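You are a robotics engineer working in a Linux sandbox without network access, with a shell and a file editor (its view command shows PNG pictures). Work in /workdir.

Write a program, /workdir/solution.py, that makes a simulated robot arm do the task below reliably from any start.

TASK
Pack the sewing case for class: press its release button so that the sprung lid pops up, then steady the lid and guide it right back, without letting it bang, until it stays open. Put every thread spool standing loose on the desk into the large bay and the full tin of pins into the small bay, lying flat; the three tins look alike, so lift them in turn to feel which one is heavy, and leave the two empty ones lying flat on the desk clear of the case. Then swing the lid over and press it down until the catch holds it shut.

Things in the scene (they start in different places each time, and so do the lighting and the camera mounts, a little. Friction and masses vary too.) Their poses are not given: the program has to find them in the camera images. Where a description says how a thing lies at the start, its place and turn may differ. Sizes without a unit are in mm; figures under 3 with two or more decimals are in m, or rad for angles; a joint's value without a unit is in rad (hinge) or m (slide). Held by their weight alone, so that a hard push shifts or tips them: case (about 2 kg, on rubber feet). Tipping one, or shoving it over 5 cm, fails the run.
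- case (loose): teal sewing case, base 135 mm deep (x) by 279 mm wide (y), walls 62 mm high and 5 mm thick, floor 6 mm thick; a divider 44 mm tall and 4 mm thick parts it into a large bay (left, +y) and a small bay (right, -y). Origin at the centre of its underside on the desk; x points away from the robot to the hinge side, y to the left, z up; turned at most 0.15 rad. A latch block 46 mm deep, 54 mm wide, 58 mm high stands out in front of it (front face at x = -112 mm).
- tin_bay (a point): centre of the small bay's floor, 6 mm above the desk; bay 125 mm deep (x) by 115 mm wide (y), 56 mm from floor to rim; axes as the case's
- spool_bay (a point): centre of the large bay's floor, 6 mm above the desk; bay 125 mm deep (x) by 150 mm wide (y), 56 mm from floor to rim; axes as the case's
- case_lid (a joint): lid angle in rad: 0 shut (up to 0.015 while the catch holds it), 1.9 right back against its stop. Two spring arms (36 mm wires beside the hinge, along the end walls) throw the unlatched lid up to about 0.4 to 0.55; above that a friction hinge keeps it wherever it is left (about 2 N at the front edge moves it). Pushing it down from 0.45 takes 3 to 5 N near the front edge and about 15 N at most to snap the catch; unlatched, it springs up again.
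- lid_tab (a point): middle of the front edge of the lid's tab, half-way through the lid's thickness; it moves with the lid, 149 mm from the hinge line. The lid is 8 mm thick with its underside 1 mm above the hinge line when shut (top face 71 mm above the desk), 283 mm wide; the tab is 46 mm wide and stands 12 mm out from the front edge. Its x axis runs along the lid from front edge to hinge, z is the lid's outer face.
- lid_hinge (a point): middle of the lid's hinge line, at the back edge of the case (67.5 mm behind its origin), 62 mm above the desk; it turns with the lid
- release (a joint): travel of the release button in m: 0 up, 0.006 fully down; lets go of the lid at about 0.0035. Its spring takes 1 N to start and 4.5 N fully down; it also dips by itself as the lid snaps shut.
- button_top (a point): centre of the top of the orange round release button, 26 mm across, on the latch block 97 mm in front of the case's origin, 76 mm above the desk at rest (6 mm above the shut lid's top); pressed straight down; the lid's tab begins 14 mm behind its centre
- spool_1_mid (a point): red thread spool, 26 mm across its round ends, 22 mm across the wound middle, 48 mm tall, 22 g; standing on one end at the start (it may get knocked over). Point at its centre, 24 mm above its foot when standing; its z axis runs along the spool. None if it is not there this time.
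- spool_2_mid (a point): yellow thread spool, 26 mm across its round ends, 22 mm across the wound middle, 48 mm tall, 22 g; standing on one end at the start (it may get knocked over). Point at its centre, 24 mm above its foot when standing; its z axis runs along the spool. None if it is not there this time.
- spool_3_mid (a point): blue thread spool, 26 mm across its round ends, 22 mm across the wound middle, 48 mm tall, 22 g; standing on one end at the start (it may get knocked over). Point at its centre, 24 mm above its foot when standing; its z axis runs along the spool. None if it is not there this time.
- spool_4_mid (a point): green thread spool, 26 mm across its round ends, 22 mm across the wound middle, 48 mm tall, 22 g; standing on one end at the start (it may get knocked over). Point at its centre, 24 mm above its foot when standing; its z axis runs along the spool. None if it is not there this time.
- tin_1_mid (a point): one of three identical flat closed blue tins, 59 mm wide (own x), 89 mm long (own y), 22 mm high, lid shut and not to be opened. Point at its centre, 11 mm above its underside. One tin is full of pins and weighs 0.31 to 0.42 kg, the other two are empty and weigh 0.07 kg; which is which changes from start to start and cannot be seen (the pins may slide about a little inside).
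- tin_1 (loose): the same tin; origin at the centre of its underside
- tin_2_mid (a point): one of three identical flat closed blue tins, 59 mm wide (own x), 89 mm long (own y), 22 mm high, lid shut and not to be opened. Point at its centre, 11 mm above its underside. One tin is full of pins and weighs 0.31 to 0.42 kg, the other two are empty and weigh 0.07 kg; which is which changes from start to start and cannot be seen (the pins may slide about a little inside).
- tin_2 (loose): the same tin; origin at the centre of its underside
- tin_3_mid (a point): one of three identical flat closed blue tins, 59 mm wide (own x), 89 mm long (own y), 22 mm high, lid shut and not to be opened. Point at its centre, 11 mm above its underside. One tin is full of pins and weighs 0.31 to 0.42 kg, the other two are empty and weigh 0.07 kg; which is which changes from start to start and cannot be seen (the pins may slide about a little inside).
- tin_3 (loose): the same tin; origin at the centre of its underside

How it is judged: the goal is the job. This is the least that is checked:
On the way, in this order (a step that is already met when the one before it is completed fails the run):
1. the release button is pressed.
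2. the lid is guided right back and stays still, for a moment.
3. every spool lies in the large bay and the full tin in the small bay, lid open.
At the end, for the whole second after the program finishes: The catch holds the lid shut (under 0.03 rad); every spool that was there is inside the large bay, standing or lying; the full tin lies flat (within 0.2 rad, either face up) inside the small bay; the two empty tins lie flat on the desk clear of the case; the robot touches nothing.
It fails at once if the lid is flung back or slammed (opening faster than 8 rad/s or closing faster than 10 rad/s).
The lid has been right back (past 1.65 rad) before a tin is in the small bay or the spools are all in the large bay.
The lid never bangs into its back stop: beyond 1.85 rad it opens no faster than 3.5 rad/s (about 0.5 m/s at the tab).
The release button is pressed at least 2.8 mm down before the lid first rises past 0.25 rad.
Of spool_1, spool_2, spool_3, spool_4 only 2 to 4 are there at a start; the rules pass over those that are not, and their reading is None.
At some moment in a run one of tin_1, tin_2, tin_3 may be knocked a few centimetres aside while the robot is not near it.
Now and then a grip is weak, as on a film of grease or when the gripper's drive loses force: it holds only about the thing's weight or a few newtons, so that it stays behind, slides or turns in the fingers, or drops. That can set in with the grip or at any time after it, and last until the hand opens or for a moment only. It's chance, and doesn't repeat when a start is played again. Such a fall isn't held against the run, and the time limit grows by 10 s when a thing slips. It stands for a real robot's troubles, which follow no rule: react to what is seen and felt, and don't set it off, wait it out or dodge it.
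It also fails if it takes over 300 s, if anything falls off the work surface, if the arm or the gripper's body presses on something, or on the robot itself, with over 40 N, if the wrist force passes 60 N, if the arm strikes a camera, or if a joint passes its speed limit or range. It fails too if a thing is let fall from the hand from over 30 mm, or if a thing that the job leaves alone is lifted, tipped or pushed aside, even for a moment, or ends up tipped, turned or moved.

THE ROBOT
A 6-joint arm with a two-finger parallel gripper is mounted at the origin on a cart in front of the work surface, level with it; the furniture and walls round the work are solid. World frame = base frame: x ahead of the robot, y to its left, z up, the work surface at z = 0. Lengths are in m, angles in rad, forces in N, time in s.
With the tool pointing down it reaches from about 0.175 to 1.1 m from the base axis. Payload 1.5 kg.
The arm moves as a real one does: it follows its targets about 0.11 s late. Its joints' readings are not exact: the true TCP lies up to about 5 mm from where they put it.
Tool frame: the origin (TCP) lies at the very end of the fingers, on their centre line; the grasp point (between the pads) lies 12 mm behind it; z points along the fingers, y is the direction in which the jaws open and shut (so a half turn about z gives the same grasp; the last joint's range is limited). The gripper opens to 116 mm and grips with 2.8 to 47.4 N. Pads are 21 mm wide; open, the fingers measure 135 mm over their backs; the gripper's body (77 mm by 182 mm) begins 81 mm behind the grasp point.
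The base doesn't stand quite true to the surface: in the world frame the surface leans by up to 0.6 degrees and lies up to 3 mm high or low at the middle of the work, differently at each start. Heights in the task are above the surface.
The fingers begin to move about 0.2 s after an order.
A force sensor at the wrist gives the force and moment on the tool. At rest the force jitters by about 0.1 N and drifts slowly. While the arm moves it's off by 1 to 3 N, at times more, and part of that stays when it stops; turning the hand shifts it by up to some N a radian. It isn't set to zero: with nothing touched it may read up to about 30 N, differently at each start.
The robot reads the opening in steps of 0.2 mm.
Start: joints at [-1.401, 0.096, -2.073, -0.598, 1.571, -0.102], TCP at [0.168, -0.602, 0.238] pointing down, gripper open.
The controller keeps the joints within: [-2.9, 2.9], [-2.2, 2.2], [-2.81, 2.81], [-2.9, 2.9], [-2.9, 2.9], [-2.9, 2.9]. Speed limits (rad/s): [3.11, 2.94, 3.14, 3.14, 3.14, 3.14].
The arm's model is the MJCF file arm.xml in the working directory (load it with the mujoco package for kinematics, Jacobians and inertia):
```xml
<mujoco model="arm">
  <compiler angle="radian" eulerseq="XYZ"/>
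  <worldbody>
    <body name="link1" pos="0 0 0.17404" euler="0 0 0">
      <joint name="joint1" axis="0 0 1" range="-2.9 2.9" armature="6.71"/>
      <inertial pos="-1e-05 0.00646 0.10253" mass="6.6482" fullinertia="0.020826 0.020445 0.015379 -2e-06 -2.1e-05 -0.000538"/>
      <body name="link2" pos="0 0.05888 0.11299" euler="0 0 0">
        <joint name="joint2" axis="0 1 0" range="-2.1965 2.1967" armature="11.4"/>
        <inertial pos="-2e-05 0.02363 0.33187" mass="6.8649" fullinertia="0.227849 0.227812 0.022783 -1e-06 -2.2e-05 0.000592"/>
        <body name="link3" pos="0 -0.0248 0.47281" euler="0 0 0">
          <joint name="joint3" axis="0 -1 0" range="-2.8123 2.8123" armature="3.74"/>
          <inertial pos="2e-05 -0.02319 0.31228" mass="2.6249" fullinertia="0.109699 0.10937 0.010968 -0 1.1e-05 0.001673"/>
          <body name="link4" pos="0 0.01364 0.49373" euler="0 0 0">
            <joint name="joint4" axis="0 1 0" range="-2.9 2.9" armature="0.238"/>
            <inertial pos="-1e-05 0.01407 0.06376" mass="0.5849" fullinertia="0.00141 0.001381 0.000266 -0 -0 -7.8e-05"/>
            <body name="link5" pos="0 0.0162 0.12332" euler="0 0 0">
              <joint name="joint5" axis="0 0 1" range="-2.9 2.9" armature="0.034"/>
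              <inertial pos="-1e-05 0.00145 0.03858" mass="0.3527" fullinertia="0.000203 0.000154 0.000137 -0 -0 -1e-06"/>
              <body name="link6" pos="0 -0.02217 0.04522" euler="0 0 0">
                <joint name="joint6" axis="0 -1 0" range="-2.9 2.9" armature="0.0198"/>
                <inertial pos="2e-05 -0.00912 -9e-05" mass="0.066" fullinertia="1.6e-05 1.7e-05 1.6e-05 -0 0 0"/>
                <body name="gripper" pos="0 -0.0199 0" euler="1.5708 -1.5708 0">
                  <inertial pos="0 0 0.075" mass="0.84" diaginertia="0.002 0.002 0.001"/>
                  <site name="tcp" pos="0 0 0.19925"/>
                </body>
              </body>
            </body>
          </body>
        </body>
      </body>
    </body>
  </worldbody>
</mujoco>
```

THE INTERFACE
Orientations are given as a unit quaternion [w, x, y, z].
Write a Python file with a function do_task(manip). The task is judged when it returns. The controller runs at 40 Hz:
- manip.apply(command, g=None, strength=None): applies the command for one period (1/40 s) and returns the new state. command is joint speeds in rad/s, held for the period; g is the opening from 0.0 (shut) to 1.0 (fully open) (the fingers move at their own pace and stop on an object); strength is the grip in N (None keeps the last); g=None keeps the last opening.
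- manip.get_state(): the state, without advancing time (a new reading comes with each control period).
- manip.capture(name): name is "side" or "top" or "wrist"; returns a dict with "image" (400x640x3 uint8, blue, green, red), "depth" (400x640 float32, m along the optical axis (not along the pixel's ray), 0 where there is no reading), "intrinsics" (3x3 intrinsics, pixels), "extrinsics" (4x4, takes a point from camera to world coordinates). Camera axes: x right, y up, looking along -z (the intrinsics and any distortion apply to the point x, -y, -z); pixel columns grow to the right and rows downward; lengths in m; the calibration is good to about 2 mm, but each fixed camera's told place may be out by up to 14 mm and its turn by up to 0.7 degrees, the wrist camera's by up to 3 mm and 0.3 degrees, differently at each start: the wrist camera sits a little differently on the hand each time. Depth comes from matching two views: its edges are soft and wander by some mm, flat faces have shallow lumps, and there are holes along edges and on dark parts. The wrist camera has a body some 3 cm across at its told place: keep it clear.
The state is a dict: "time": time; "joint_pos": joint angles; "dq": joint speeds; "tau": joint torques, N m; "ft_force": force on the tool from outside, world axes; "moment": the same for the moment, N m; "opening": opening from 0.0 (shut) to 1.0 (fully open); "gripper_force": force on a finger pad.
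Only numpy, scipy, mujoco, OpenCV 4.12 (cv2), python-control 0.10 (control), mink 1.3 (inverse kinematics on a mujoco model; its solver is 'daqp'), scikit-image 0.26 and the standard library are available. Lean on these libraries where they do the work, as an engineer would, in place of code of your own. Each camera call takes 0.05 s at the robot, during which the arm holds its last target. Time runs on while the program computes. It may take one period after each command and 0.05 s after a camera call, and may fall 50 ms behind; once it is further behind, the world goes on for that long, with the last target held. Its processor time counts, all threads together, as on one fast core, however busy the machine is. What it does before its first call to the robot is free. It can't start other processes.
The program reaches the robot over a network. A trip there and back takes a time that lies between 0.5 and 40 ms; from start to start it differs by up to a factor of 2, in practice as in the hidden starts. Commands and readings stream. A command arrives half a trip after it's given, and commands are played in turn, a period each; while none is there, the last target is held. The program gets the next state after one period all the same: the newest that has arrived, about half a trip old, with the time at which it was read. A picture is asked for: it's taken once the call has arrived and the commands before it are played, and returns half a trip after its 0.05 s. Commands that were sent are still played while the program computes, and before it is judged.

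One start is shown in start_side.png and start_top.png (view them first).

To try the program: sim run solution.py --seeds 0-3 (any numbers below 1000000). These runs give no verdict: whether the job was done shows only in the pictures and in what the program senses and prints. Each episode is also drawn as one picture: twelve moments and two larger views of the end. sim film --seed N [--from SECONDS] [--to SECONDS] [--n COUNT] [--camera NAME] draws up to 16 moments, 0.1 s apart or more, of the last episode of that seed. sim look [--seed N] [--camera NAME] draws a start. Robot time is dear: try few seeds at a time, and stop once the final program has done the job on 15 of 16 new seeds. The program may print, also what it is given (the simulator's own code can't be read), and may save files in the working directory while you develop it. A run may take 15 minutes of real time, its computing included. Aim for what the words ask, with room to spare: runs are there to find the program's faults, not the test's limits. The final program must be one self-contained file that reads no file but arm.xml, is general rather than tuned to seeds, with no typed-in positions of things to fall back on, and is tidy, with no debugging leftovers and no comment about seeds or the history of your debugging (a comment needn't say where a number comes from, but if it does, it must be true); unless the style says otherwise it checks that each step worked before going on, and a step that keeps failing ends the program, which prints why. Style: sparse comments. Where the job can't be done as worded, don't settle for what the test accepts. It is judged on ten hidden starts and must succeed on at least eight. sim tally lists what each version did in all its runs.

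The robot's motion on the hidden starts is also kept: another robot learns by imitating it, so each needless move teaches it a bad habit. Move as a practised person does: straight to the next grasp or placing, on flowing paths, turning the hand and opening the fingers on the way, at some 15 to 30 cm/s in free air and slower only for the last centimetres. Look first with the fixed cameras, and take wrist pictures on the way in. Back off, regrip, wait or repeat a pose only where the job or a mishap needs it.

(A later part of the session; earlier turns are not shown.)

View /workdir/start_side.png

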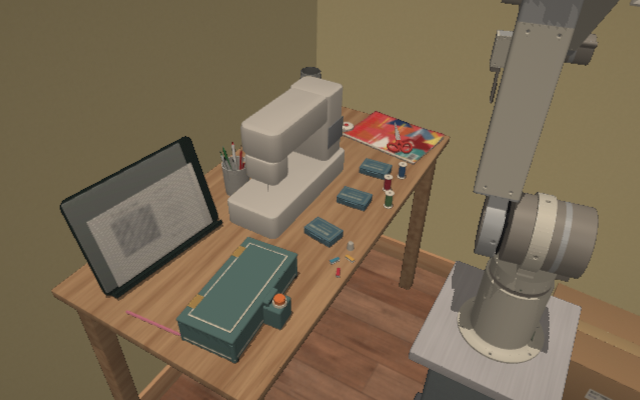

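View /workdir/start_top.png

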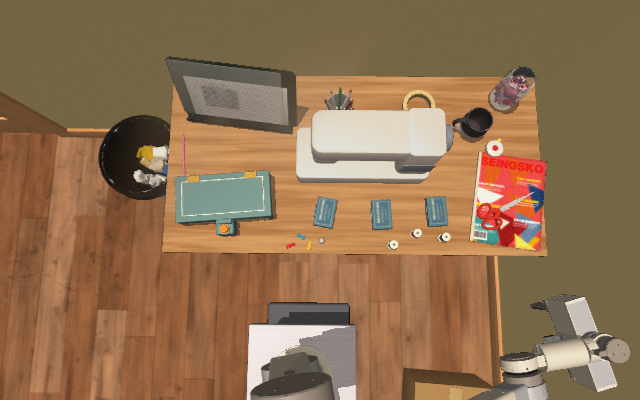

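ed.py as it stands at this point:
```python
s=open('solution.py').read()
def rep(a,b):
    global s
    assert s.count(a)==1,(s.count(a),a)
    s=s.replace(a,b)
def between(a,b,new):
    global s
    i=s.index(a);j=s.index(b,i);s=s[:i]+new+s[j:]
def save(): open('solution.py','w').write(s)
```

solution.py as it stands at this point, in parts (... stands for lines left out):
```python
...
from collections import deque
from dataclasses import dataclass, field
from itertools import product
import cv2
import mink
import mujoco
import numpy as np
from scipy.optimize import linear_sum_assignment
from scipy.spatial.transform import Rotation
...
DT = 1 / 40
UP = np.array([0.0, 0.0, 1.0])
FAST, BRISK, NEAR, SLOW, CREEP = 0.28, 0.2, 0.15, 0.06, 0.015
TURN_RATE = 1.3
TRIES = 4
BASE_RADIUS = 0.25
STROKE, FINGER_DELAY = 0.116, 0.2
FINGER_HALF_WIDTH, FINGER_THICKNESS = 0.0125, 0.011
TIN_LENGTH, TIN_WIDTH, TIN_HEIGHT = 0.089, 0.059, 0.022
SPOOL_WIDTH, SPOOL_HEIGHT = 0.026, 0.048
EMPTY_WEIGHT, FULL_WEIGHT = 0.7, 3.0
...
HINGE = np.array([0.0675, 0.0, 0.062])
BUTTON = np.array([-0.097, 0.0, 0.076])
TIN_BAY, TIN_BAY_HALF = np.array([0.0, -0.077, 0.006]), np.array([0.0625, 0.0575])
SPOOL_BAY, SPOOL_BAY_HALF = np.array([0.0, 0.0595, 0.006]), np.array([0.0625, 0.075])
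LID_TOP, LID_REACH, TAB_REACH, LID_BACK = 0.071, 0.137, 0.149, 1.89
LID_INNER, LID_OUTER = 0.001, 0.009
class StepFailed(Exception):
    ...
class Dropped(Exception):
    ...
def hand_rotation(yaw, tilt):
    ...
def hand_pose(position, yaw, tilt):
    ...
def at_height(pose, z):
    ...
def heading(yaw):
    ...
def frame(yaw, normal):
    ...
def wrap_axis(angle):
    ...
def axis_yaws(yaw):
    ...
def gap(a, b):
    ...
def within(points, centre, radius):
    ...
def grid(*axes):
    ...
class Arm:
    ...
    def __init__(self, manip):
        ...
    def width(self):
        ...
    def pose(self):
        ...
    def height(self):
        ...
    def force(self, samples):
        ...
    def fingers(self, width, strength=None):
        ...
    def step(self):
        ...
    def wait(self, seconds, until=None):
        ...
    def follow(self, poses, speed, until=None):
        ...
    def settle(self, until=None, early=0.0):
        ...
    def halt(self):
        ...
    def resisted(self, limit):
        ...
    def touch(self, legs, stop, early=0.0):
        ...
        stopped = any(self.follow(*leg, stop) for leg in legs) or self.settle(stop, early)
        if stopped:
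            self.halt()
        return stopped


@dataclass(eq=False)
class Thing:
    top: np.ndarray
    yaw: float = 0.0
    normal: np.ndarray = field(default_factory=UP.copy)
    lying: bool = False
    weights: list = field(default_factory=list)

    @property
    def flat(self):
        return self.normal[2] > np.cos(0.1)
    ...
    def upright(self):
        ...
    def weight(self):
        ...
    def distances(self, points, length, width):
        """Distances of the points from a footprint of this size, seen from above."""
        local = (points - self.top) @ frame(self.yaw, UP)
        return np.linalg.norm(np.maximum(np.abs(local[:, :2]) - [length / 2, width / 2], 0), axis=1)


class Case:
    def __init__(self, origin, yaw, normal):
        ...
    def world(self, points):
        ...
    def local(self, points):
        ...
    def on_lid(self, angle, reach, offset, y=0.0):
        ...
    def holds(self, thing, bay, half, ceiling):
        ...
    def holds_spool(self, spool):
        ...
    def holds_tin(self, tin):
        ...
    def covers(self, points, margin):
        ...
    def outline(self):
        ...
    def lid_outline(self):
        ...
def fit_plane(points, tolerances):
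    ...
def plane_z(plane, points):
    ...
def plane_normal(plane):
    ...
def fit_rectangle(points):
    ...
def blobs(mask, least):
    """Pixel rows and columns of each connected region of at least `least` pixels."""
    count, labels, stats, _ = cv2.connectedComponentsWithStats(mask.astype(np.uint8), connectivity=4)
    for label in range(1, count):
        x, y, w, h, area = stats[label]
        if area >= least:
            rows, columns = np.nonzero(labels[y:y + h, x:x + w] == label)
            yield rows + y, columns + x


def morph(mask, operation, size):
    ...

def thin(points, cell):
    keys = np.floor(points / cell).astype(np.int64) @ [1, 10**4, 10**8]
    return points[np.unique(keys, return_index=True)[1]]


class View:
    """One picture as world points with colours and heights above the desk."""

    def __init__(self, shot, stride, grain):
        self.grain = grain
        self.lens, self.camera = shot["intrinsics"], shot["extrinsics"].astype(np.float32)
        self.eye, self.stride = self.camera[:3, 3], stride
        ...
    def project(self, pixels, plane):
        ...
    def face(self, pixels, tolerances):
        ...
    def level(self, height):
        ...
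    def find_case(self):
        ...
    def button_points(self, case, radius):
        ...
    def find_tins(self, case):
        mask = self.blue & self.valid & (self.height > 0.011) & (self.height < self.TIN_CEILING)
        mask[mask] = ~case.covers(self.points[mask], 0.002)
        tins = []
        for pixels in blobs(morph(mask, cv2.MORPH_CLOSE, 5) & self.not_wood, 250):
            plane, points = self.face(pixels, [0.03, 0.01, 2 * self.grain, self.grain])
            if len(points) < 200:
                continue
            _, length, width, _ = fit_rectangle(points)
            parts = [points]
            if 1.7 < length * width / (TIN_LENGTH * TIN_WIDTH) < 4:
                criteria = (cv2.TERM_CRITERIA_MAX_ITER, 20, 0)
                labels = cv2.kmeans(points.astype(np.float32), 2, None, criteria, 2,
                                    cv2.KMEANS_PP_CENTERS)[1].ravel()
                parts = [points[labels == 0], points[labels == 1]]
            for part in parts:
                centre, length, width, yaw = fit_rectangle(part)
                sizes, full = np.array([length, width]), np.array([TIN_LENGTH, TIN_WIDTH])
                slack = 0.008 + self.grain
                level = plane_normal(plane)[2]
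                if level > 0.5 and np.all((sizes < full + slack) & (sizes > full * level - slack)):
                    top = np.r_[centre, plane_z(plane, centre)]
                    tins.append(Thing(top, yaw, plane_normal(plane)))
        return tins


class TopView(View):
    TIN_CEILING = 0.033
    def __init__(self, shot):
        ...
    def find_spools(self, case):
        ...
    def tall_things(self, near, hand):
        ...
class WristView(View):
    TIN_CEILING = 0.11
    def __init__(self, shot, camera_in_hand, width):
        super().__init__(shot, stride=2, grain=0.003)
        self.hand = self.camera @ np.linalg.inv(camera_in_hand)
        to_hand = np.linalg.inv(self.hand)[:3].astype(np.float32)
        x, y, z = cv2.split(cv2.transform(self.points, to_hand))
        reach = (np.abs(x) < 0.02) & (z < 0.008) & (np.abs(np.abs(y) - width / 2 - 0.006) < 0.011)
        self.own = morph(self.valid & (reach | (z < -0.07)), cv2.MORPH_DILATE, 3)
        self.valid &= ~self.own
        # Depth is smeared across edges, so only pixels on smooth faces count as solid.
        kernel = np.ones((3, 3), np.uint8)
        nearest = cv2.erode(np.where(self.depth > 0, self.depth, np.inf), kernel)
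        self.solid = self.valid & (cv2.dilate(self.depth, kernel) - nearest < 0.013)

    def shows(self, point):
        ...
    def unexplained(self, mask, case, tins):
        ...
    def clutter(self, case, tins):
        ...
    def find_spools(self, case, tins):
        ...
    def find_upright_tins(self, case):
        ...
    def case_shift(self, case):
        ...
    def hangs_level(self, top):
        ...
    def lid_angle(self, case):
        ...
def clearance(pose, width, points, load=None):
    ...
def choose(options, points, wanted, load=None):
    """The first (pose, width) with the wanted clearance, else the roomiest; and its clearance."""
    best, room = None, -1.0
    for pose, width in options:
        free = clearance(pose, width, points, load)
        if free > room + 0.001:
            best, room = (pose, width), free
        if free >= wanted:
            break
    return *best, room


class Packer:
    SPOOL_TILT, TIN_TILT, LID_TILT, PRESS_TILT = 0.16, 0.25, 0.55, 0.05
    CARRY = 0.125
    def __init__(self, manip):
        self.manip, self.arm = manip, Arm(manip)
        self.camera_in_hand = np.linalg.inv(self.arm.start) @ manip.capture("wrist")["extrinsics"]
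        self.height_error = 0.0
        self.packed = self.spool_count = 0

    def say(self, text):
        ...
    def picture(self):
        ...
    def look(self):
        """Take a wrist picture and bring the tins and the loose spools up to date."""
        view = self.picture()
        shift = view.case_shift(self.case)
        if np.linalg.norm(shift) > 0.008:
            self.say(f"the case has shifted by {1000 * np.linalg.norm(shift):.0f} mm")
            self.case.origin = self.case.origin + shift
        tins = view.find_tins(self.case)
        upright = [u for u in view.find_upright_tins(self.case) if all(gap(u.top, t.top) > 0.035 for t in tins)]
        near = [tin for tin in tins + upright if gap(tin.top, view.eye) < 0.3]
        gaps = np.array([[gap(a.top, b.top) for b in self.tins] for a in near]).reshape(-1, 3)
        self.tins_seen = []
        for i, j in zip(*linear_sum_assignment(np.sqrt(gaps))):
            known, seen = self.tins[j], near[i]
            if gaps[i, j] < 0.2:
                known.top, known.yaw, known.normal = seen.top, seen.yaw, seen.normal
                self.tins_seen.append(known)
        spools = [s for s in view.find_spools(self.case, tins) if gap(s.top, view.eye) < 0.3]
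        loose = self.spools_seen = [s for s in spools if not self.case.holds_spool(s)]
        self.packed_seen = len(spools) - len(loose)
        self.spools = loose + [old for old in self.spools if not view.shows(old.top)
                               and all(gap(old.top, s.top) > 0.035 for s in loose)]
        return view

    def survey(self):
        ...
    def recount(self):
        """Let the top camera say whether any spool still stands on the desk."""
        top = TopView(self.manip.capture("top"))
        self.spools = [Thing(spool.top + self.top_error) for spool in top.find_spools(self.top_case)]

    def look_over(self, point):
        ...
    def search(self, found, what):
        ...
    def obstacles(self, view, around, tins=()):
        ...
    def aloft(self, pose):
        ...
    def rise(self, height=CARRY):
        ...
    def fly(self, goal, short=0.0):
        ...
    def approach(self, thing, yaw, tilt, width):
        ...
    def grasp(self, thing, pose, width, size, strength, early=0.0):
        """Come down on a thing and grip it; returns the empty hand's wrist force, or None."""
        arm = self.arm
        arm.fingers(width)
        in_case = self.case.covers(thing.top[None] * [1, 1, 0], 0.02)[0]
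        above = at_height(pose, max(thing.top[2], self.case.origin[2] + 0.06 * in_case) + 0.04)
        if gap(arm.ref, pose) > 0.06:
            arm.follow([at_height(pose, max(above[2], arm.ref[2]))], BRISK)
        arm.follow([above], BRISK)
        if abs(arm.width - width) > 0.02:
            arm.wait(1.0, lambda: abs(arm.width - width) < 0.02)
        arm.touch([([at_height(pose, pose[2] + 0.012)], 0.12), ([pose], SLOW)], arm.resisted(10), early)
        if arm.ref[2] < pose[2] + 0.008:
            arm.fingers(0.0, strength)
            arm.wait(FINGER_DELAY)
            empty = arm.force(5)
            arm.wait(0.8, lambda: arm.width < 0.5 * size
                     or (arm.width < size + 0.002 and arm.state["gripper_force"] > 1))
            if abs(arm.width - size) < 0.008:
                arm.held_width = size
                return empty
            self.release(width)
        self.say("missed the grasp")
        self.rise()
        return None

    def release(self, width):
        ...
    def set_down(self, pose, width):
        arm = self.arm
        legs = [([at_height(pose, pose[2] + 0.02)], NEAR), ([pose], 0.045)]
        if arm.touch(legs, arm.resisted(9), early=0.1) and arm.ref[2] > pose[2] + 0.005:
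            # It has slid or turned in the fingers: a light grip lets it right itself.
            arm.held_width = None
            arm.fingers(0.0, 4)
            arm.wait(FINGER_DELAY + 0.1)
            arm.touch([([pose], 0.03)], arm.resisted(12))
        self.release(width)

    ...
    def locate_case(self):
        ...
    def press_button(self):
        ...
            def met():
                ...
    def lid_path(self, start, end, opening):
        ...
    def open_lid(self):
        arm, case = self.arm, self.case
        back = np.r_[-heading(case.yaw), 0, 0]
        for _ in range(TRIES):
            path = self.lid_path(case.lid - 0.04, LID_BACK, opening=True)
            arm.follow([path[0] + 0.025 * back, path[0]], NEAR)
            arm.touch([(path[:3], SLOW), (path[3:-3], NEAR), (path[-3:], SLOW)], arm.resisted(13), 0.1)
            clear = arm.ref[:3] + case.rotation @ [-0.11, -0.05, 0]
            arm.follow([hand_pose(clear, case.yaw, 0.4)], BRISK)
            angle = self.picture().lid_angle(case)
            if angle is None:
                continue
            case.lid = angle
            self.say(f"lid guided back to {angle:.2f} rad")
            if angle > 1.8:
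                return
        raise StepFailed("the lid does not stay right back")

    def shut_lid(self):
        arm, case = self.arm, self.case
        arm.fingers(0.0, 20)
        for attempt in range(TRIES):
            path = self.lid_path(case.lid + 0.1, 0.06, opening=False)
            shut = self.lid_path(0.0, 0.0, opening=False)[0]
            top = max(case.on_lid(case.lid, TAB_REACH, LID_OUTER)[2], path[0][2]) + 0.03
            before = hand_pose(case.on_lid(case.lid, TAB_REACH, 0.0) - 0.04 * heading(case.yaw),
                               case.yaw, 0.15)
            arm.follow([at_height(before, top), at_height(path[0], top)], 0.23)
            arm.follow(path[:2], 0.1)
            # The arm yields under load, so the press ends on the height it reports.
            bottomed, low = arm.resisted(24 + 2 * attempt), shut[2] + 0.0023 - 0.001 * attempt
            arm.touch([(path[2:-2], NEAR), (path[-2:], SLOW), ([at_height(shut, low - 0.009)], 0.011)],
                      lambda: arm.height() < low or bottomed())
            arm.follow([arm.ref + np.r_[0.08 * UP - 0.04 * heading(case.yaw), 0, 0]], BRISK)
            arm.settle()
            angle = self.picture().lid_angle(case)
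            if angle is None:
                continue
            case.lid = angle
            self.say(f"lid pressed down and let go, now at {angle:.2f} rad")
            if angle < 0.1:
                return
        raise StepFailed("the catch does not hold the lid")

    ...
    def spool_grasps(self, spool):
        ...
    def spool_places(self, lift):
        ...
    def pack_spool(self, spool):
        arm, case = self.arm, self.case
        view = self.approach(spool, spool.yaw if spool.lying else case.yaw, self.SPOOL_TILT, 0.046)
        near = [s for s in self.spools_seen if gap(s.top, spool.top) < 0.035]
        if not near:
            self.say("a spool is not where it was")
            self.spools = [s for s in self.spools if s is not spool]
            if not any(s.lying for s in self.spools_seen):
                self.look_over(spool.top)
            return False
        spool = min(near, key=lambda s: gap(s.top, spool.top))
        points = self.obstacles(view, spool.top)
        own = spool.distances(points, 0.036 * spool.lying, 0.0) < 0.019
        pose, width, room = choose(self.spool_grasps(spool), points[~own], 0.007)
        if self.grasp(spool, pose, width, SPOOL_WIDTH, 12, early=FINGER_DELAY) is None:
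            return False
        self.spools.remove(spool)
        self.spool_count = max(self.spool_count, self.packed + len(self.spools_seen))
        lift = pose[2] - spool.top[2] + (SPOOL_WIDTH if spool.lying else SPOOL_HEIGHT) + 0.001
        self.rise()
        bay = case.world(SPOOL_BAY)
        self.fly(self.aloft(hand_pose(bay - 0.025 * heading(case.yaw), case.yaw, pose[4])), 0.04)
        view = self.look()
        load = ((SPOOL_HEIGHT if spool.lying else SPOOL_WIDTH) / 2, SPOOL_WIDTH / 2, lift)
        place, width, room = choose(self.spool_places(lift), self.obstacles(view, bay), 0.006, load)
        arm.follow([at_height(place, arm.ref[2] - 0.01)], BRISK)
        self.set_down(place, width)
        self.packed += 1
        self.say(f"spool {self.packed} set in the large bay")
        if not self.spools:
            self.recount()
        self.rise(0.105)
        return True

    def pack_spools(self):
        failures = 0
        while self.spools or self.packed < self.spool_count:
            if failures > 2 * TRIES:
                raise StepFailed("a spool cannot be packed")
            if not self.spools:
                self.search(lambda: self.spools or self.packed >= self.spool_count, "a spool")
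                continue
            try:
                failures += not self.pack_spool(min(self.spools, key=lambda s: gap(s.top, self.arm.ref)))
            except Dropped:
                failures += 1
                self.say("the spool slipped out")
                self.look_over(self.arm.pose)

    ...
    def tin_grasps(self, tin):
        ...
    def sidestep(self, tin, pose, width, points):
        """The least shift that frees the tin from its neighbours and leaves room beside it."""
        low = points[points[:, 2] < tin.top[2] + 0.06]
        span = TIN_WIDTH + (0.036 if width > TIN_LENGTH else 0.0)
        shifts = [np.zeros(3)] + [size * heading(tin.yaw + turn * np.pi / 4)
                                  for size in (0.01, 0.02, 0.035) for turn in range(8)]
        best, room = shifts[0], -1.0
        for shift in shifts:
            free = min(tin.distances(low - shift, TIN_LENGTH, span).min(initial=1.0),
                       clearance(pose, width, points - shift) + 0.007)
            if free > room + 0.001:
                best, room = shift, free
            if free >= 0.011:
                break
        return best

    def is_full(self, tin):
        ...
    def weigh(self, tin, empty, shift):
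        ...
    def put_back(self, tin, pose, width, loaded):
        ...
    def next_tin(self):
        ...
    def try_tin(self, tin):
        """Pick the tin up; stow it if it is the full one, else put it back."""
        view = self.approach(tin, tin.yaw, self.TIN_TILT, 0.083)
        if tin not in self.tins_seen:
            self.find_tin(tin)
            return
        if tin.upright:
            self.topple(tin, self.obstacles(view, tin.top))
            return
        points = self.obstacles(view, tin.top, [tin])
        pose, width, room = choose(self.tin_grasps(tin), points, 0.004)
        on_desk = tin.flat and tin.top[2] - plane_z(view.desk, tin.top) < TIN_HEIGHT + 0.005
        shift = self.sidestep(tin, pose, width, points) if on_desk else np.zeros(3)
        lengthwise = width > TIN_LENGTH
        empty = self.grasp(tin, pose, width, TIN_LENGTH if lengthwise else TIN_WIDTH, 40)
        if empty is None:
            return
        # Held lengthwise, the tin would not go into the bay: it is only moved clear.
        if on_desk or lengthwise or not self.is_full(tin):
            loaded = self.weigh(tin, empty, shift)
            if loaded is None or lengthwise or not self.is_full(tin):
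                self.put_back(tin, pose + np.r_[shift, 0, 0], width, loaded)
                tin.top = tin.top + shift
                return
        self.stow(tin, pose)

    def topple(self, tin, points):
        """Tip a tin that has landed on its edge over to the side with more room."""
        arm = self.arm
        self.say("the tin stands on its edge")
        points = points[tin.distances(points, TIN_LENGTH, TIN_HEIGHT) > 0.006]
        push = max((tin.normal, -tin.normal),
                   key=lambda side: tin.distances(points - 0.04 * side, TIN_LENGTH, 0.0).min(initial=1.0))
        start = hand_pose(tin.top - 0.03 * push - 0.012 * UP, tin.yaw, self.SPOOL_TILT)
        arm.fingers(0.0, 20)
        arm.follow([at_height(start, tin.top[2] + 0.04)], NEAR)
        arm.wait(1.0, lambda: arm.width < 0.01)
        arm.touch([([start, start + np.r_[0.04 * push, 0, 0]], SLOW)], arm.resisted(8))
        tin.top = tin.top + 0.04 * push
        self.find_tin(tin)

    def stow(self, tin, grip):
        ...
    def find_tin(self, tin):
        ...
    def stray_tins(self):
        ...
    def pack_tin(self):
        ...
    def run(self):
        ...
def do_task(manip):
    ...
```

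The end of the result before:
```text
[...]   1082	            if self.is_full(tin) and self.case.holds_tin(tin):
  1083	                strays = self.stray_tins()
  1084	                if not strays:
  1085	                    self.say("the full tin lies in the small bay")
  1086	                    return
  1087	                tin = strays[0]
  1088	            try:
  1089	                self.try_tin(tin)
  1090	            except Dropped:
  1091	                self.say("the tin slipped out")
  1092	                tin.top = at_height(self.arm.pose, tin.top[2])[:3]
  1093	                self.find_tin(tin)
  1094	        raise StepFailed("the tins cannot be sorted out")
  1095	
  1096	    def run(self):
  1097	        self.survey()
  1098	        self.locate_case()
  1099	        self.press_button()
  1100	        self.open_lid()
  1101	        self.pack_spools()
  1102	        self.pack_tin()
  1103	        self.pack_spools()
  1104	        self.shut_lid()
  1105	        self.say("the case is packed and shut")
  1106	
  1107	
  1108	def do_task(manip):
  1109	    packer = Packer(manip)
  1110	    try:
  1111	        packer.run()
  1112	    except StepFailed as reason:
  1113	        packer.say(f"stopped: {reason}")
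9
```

```bash
cd /workdir; python - <<'E'
from ed import *
rep('''else the roomiest; and its clearance."""''','''else the roomiest."""''')
rep("    return *best, room\n","    return best\n")
rep("pose, width, room = choose(self.spool","pose, width = choose(self.spool")
rep("place, width, room = choose","place, width = choose")
rep("pose, width, room = choose(self.tin","pose, width = choose(self.tin")
rep("arm.fingers(0.0, 4)","arm.fingers(0.0, 6)")
rep('''        self.height_error = 0.0
        self.packed = self.spool_count = 0
''','''        self.height_error, self.top_error = 0.0, np.zeros(3)
        self.case = self.top_case = self.landmarks = self.tall = None
        self.tins, self.spools, self.tins_seen, self.spools_seen = [], [], [], []
        self.packed = self.packed_seen = self.spool_count = 0
''')
rep('''        self.own = morph(self.valid & (reach | (z < -0.07)), cv2.MORPH_DILATE, 3)
        self.valid &= ~self.own
''','''        self.valid &= ~morph(self.valid & (fingers | (z < -0.07)), cv2.MORPH_DILATE, 3)
''')
rep('''        reach = (np.abs(x) < 0.02) & (z < 0.008) & (np.abs(np.abs(y) - width / 2 - 0.006) < 0.011)''','''        fingers = (np.abs(x) < 0.02) & (z < 0.008) & (np.abs(np.abs(y) - width / 2 - 0.006) < 0.011)''')
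rep('''        return np.linalg.norm(np.maximum(np.abs(local[:, :2]) - [length / 2, width / 2], 0), axis=1)''','''        outside = np.maximum(np.abs(local[:, :2]) - [length / 2, width / 2], 0)
        return np.linalg.norm(outside, axis=1)''')
rep('''    count, labels, stats, _ = cv2.connectedComponentsWithStats(mask.astype(np.uint8), connectivity=4)''','''    count, labels, stats, _ = cv2.connectedComponentsWithStats(np.uint8(mask), connectivity=4)''')
rep('''        upright = [u for u in view.find_upright_tins(self.case) if all(''','''        upright = [u for u in view.find_upright_tins(self.case)
                   if all(''')
rep('''        self.spools = [Thing(spool.top + self.top_error) for spool in top.find_spools(self.top_case)]''','''        self.spools = [Thing(s.top + self.top_error) for s in top.find_spools(self.top_case)]''')
rep('''        arm.touch([([at_height(pose, pose[2] + 0.012)], 0.12), ([pose], SLOW)], arm.resisted(10), early)''','''        legs = [([at_height(pose, pose[2] + 0.012)], 0.12), ([pose], SLOW)]
        arm.touch(legs, arm.resisted(10), early)''')
rep('''            arm.touch([(path[:3], SLOW), (path[3:-3], NEAR), (path[-3:], SLOW)], arm.resisted(13), 0.1)''','''            legs = [(path[:3], SLOW), (path[3:-3], NEAR), (path[-3:], SLOW)]
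            arm.touch(legs, arm.resisted(13), early=0.1)''')
rep('''            arm.touch([(path[2:-2], NEAR), (path[-2:], SLOW), ([at_height(shut, low - 0.009)], 0.011)],
                      lambda: arm.height() < low or bottomed())''','''            legs = [(path[2:-2], NEAR), (path[-2:], SLOW), ([at_height(shut, low - 0.009)], 0.011)]
            arm.touch(legs, lambda: arm.height() < low or bottomed())''')
rep('''            try:
                failures += not self.pack_spool(min(self.spools, key=lambda s: gap(s.top, self.arm.ref)))''','''            nearest = min(self.spools, key=lambda s: gap(s.top, self.arm.ref))
            try:
                failures += not self.pack_spool(nearest)''')
rep('''        push = max((tin.normal, -tin.normal),
                   key=lambda side: tin.distances(points - 0.04 * side, TIN_LENGTH, 0.0).min(initial=1.0))
''','''
        def room(side):
            return tin.distances(points - 0.04 * side, TIN_LENGTH, 0.0).min(initial=1.0)

        push = max((tin.normal, -tin.normal), key=room)
''')
rep('''    """One picture as world points with colours and heights above the desk."""''','''    """One picture as world points, colours and heights; `grain` is the roughness of its depth."""''')
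rep('''class Thing:
''','''class Thing:
    """A tin or a spool, placed by the middle of its top."""

''')
rep('''            if 1.7 < length * width''','''            # Two tins side by side show as one face.
            if 1.7 < length * width''')
save()
E
awk 'length>100{print FNR}' solution.py; sed -n '/def set_down/,/def open_lid/p' solution.py; grep -n "DBG\|seed" solution.py; md5sum solution.py; sim run solution.py --seeds 100-107 | tee f1.txt
```

```text
812
    def set_down(self, pose, width):
        arm = self.arm
        legs = [([at_height(pose, pose[2] + 0.02)], NEAR), ([pose], 0.045)]
        if arm.touch(legs, arm.resisted(9), early=0.1) and arm.ref[2] > pose[2] + 0.005:
            # It has slid or turned in the fingers: a light grip lets it right itself.
            arm.held_width = None
            arm.fingers(0.0, 6)
            arm.wait(FINGER_DELAY + 0.1)
            arm.touch([([pose], 0.03)], arm.resisted(12))
        self.release(width)

    # The lid

    def locate_case(self):
        arm, rough = self.arm, self.case
        arm.fingers(0.0, 20)
        row = np.mean([thing.top for thing in self.tins + self.spools], axis=0)
        over = hand_pose(rough.world(BUTTON + [-0.005, 0, 0.09]), rough.yaw, 0.27)
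        self.fly(hand_pose([row[0] - 0.01, row[1], over[2] + 0.04], -0.3, 0.1))
        self.fly(over, 0.02)
        for attempt in range(TRIES):
            self.case = self.picture().find_case()
            if self.case:
                break
            arm.follow([at_height(over, over[2] + 0.03 * attempt)], NEAR)
            arm.settle()
        else:
            raise StepFailed("the wrist camera does not show the shut case")
        # The case shows how far out the top camera is.
        self.top_error = self.case.origin - rough.origin
        self.tall = self.tall + self.top_error * [1, 1, 0]
        for thing in self.tins + self.spools:
            thing.top = thing.top + self.top_error

    def press_button(self):
        """Press on the near side of the button, out of the way of the rising tab."""
        arm, case = self.arm, self.case
        for attempt in range(TRIES):
            button = hand_pose(case.world(BUTTON + [-0.005, 0, 0.0006]), case.yaw, self.PRESS_TILT)
            arm.follow([at_height(button, button[2] + 0.03)], NEAR)
            arm.follow([at_height(button, button[2] + 0.005)], 0.08)
            bottomed = arm.resisted(8)

            def met():
                return arm.state["gripper_force"] > 0.25 or bottomed()

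            if arm.follow([at_height(button, button[2] - 0.012)], CREEP, met) or arm.settle(met):
                contact = arm.height()
                if attempt == 0 and not bottomed():
                    # The touch shows how far out the wrist camera's heights are.
                    self.height_error = np.clip(button[2] - contact, -0.005, 0.005)
                    case.origin[2] -= self.height_error
                arm.ref = at_height(button, contact - 0.006 - 0.001 * attempt)
                arm.touch([], bottomed)
            arm.follow([hand_pose(case.world(BUTTON + [-0.007, 0.01, 0.024]), case.yaw, 0.25)], NEAR)
            case.lid = self.picture().lid_angle(case) or 0.0
            self.say(f"button pressed, lid at {case.lid:.2f} rad")
            if case.lid > 0.25:
                return
        raise StepFailed("the lid does not pop up")

    def lid_path(self, start, end, opening):
        """Hand poses that keep the shut fingers against the lid as it swings."""
        case, poses, overlap = self.case, [], 0.019
        if opening:
            tilt, edge, face, side, y = self.LID_TILT, LID_REACH, LID_INNER, 1, 0.045
        else:
            tilt, edge, face, side, y = self.PRESS_TILT, TAB_REACH, LID_OUTER, -1, 0.0
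        across, _, along = hand_rotation(case.yaw, tilt).T
        for angle in np.linspace(start, end, 30):
            # Either the lid's edge rests on the fingers' flank, or their tip on the lid's face.
            if (angle + tilt < np.pi / 2) == opening:
                tip = case.on_lid(angle, edge, face, y) + overlap * along
            else:
                tip = case.on_lid(angle, edge - overlap, face, y)
            poses.append(hand_pose(tip - side * FINGER_HALF_WIDTH * across, case.yaw, tilt))
        return poses

    def open_lid(self):
b000b9cbbb071215cb8e81c80e07a018  solution.py
seed 100: ran (55.23 s)
  peaks (forces smoothed over 0.04 s; joint_speed as a share of its limit): {'wrist_N': 15.98, 'joint_speed': 0.5}
  printed:
       0.0 s  found the case, three tins and 3 spools
       5.9 s  button pressed, lid at 0.46 rad
       9.0 s  lid guided back to 1.86 rad
      16.4 s  spool 1 set in the large bay
      25.1 s  spool 2 set in the large bay
      34.4 s  spool 3 set in the large bay
      39.2 s  tin weighs 1.0 N
      44.3 s  tin weighs 2.9 N
      48.5 s  the full tin lies in the small bay
      53.9 s  lid pressed down and let go, now at 0.01 rad
      53.9 s  the case is packed and shut
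seed 101: ran (53.12 s)
  peaks (forces smoothed over 0.04 s; joint_speed as a share of its limit): {'wrist_N': 16.59, 'joint_speed': 0.54}
  printed:
       0.0 s  found the case, three tins and 3 spools
       5.9 s  button pressed, lid at 0.47 rad
       8.9 s  lid guided back to 1.86 rad
      16.3 s  spool 1 set in the large bay
      24.8 s  spool 2 set in the large bay
      33.5 s  spool 3 set in the large bay
      38.0 s  the tin slipped out
      42.4 s  tin weighs 3.1 N
      46.2 s  the full tin lies in the small bay
      51.7 s  lid pressed down and let go, now at 0.01 rad
      51.7 s  the case is packed and shut
seed 102: ran (49.48 s)
  peaks (forces smoothed over 0.04 s; joint_speed as a share of its limit): {'wrist_N': 17.57, 'joint_speed': 0.53}
  printed:
       0.0 s  found the case, three tins and 3 spools
       5.9 s  button pressed, lid at 0.46 rad
       8.9 s  lid guided back to 1.89 rad
      16.3 s  spool 1 set in the large bay
      25.0 s  spool 2 set in the large bay
      34.0 s  spool 3 set in the large bay
      38.9 s  tin weighs 3.2 N
      42.5 s  the full tin lies in the small bay
      48.1 s  lid pressed down and let go, now at 0.00 rad
      48.1 s  the case is packed and shut
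seed 103: ran (57.49 s)
  peaks (forces smoothed over 0.04 s; joint_speed as a share of its limit): {'wrist_N': 16.25, 'joint_speed': 0.63}
  printed:
       0.0 s  found the case, three tins and 4 spools
       5.8 s  button pressed, lid at 0.47 rad
       8.9 s  lid guided back to 1.87 rad
      16.3 s  spool 1 set in the large bay
      24.4 s  spool 2 set in the large bay
      32.8 s  spool 3 set in the large bay
      42.3 s  spool 4 set in the large bay
      47.0 s  tin weighs 4.4 N
      50.6 s  the full tin lies in the small bay
      56.1 s  lid pressed down and let go, now at 0.01 rad
      56.1 s  the case is packed and shut
seed 104: ran (63.55 s)
  peaks (forces smoothed over 0.04 s; joint_speed as a share of its limit): {'wrist_N': 16.53, 'joint_speed': 0.45}
  printed:
       0.0 s  found the case, three tins and 4 spools
       6.0 s  button pressed, lid at 0.47 rad
       9.1 s  lid guided back to 1.87 rad
      16.3 s  spool 1 set in the large bay
      24.5 s  spool 2 set in the large bay
      33.3 s  spool 3 set in the large bay
      42.3 s  spool 4 set in the large bay
      47.4 s  tin weighs 1.1 N
      52.4 s  tin weighs 4.3 N
      56.7 s  the full tin lies in the small bay
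      62.2 s  lid pressed down and let go, now at 0.01 rad
      62.2 s  the case is packed and shut
seed 105: ran (56.4 s)
  peaks (forces smoothed over 0.04 s; joint_speed as a share of its limit): {'wrist_N': 16.06, 'joint_speed': 0.49}
  printed:
       0.0 s  found the case, three tins and 2 spools
       6.0 s  button pressed, lid at 0.46 rad
       9.1 s  lid guided back to 1.88 rad
      17.3 s  spool 1 set in the large bay
      26.3 s  spool 2 set in the large bay
      30.4 s  the tin slipped out
      34.9 s  tin weighs 1.1 N
      39.9 s  tin weighs 0.5 N
      44.9 s  tin weighs 3.4 N
      49.5 s  the full tin lies in the small bay
      55.0 s  lid pressed down and let go, now at 0.00 rad
      55.0 s  the case is packed and shut
seed 106: ran (46.14 s)
  peaks (forces smoothed over 0.04 s; joint_speed as a share of its limit): {'wrist_N': 19.63, 'joint_speed': 0.53}
  printed:
       0.0 s  found the case, three tins and 2 spools
       6.0 s  button pressed, lid at 0.46 rad
       9.1 s  lid guided back to 1.88 rad
      16.8 s  spool 1 set in the large bay
      25.3 s  spool 2 set in the large bay
      29.9 s  tin weighs 0.5 N
      35.0 s  tin weighs 3.9 N
      39.2 s  the full tin lies in the small bay
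      44.8 s  lid pressed down and let go, now at -0.00 rad
      44.8 s  the case is packed and shut
seed 107: ran (54.09 s)
  peaks (forces smoothed over 0.04 s; joint_speed as a share of its limit): {'wrist_N': 16.61, 'joint_speed': 0.6}
  printed:
       0.0 s  found the case, three tins and 3 spools
       5.7 s  button pressed, lid at 0.46 rad
       8.8 s  lid guided back to 1.88 rad
      15.9 s  spool 1 set in the large bay
      24.3 s  spool 2 set in the large bay
      33.0 s  spool 3 set in the large bay
      38.0 s  tin weighs 0.9 N
      42.9 s  tin weighs 3.2 N
      47.1 s  the full tin lies in the small bay
      52.7 s  lid pressed down and let go, now at 0.00 rad
      52.7 s  the case is packed and shut
seed 100 drawn, picture: /workdir/pics/film_52_100.png
seed 101 drawn, picture: /workdir/pics/film_52_101.png
seed 102 drawn, picture: /workdir/pics/film_52_102.png
seed 103 drawn, picture: /workdir/pics/film_52_103.png
seed 104 drawn, picture: /workdir/pics/film_52_104.png
seed 105 drawn, picture: /workdir/pics/film_52_105.png
seed 106 drawn, picture: /workdir/pics/film_52_106.png
seed 107 drawn, picture: /workdir/pics/film_52_107.png
8 run
```

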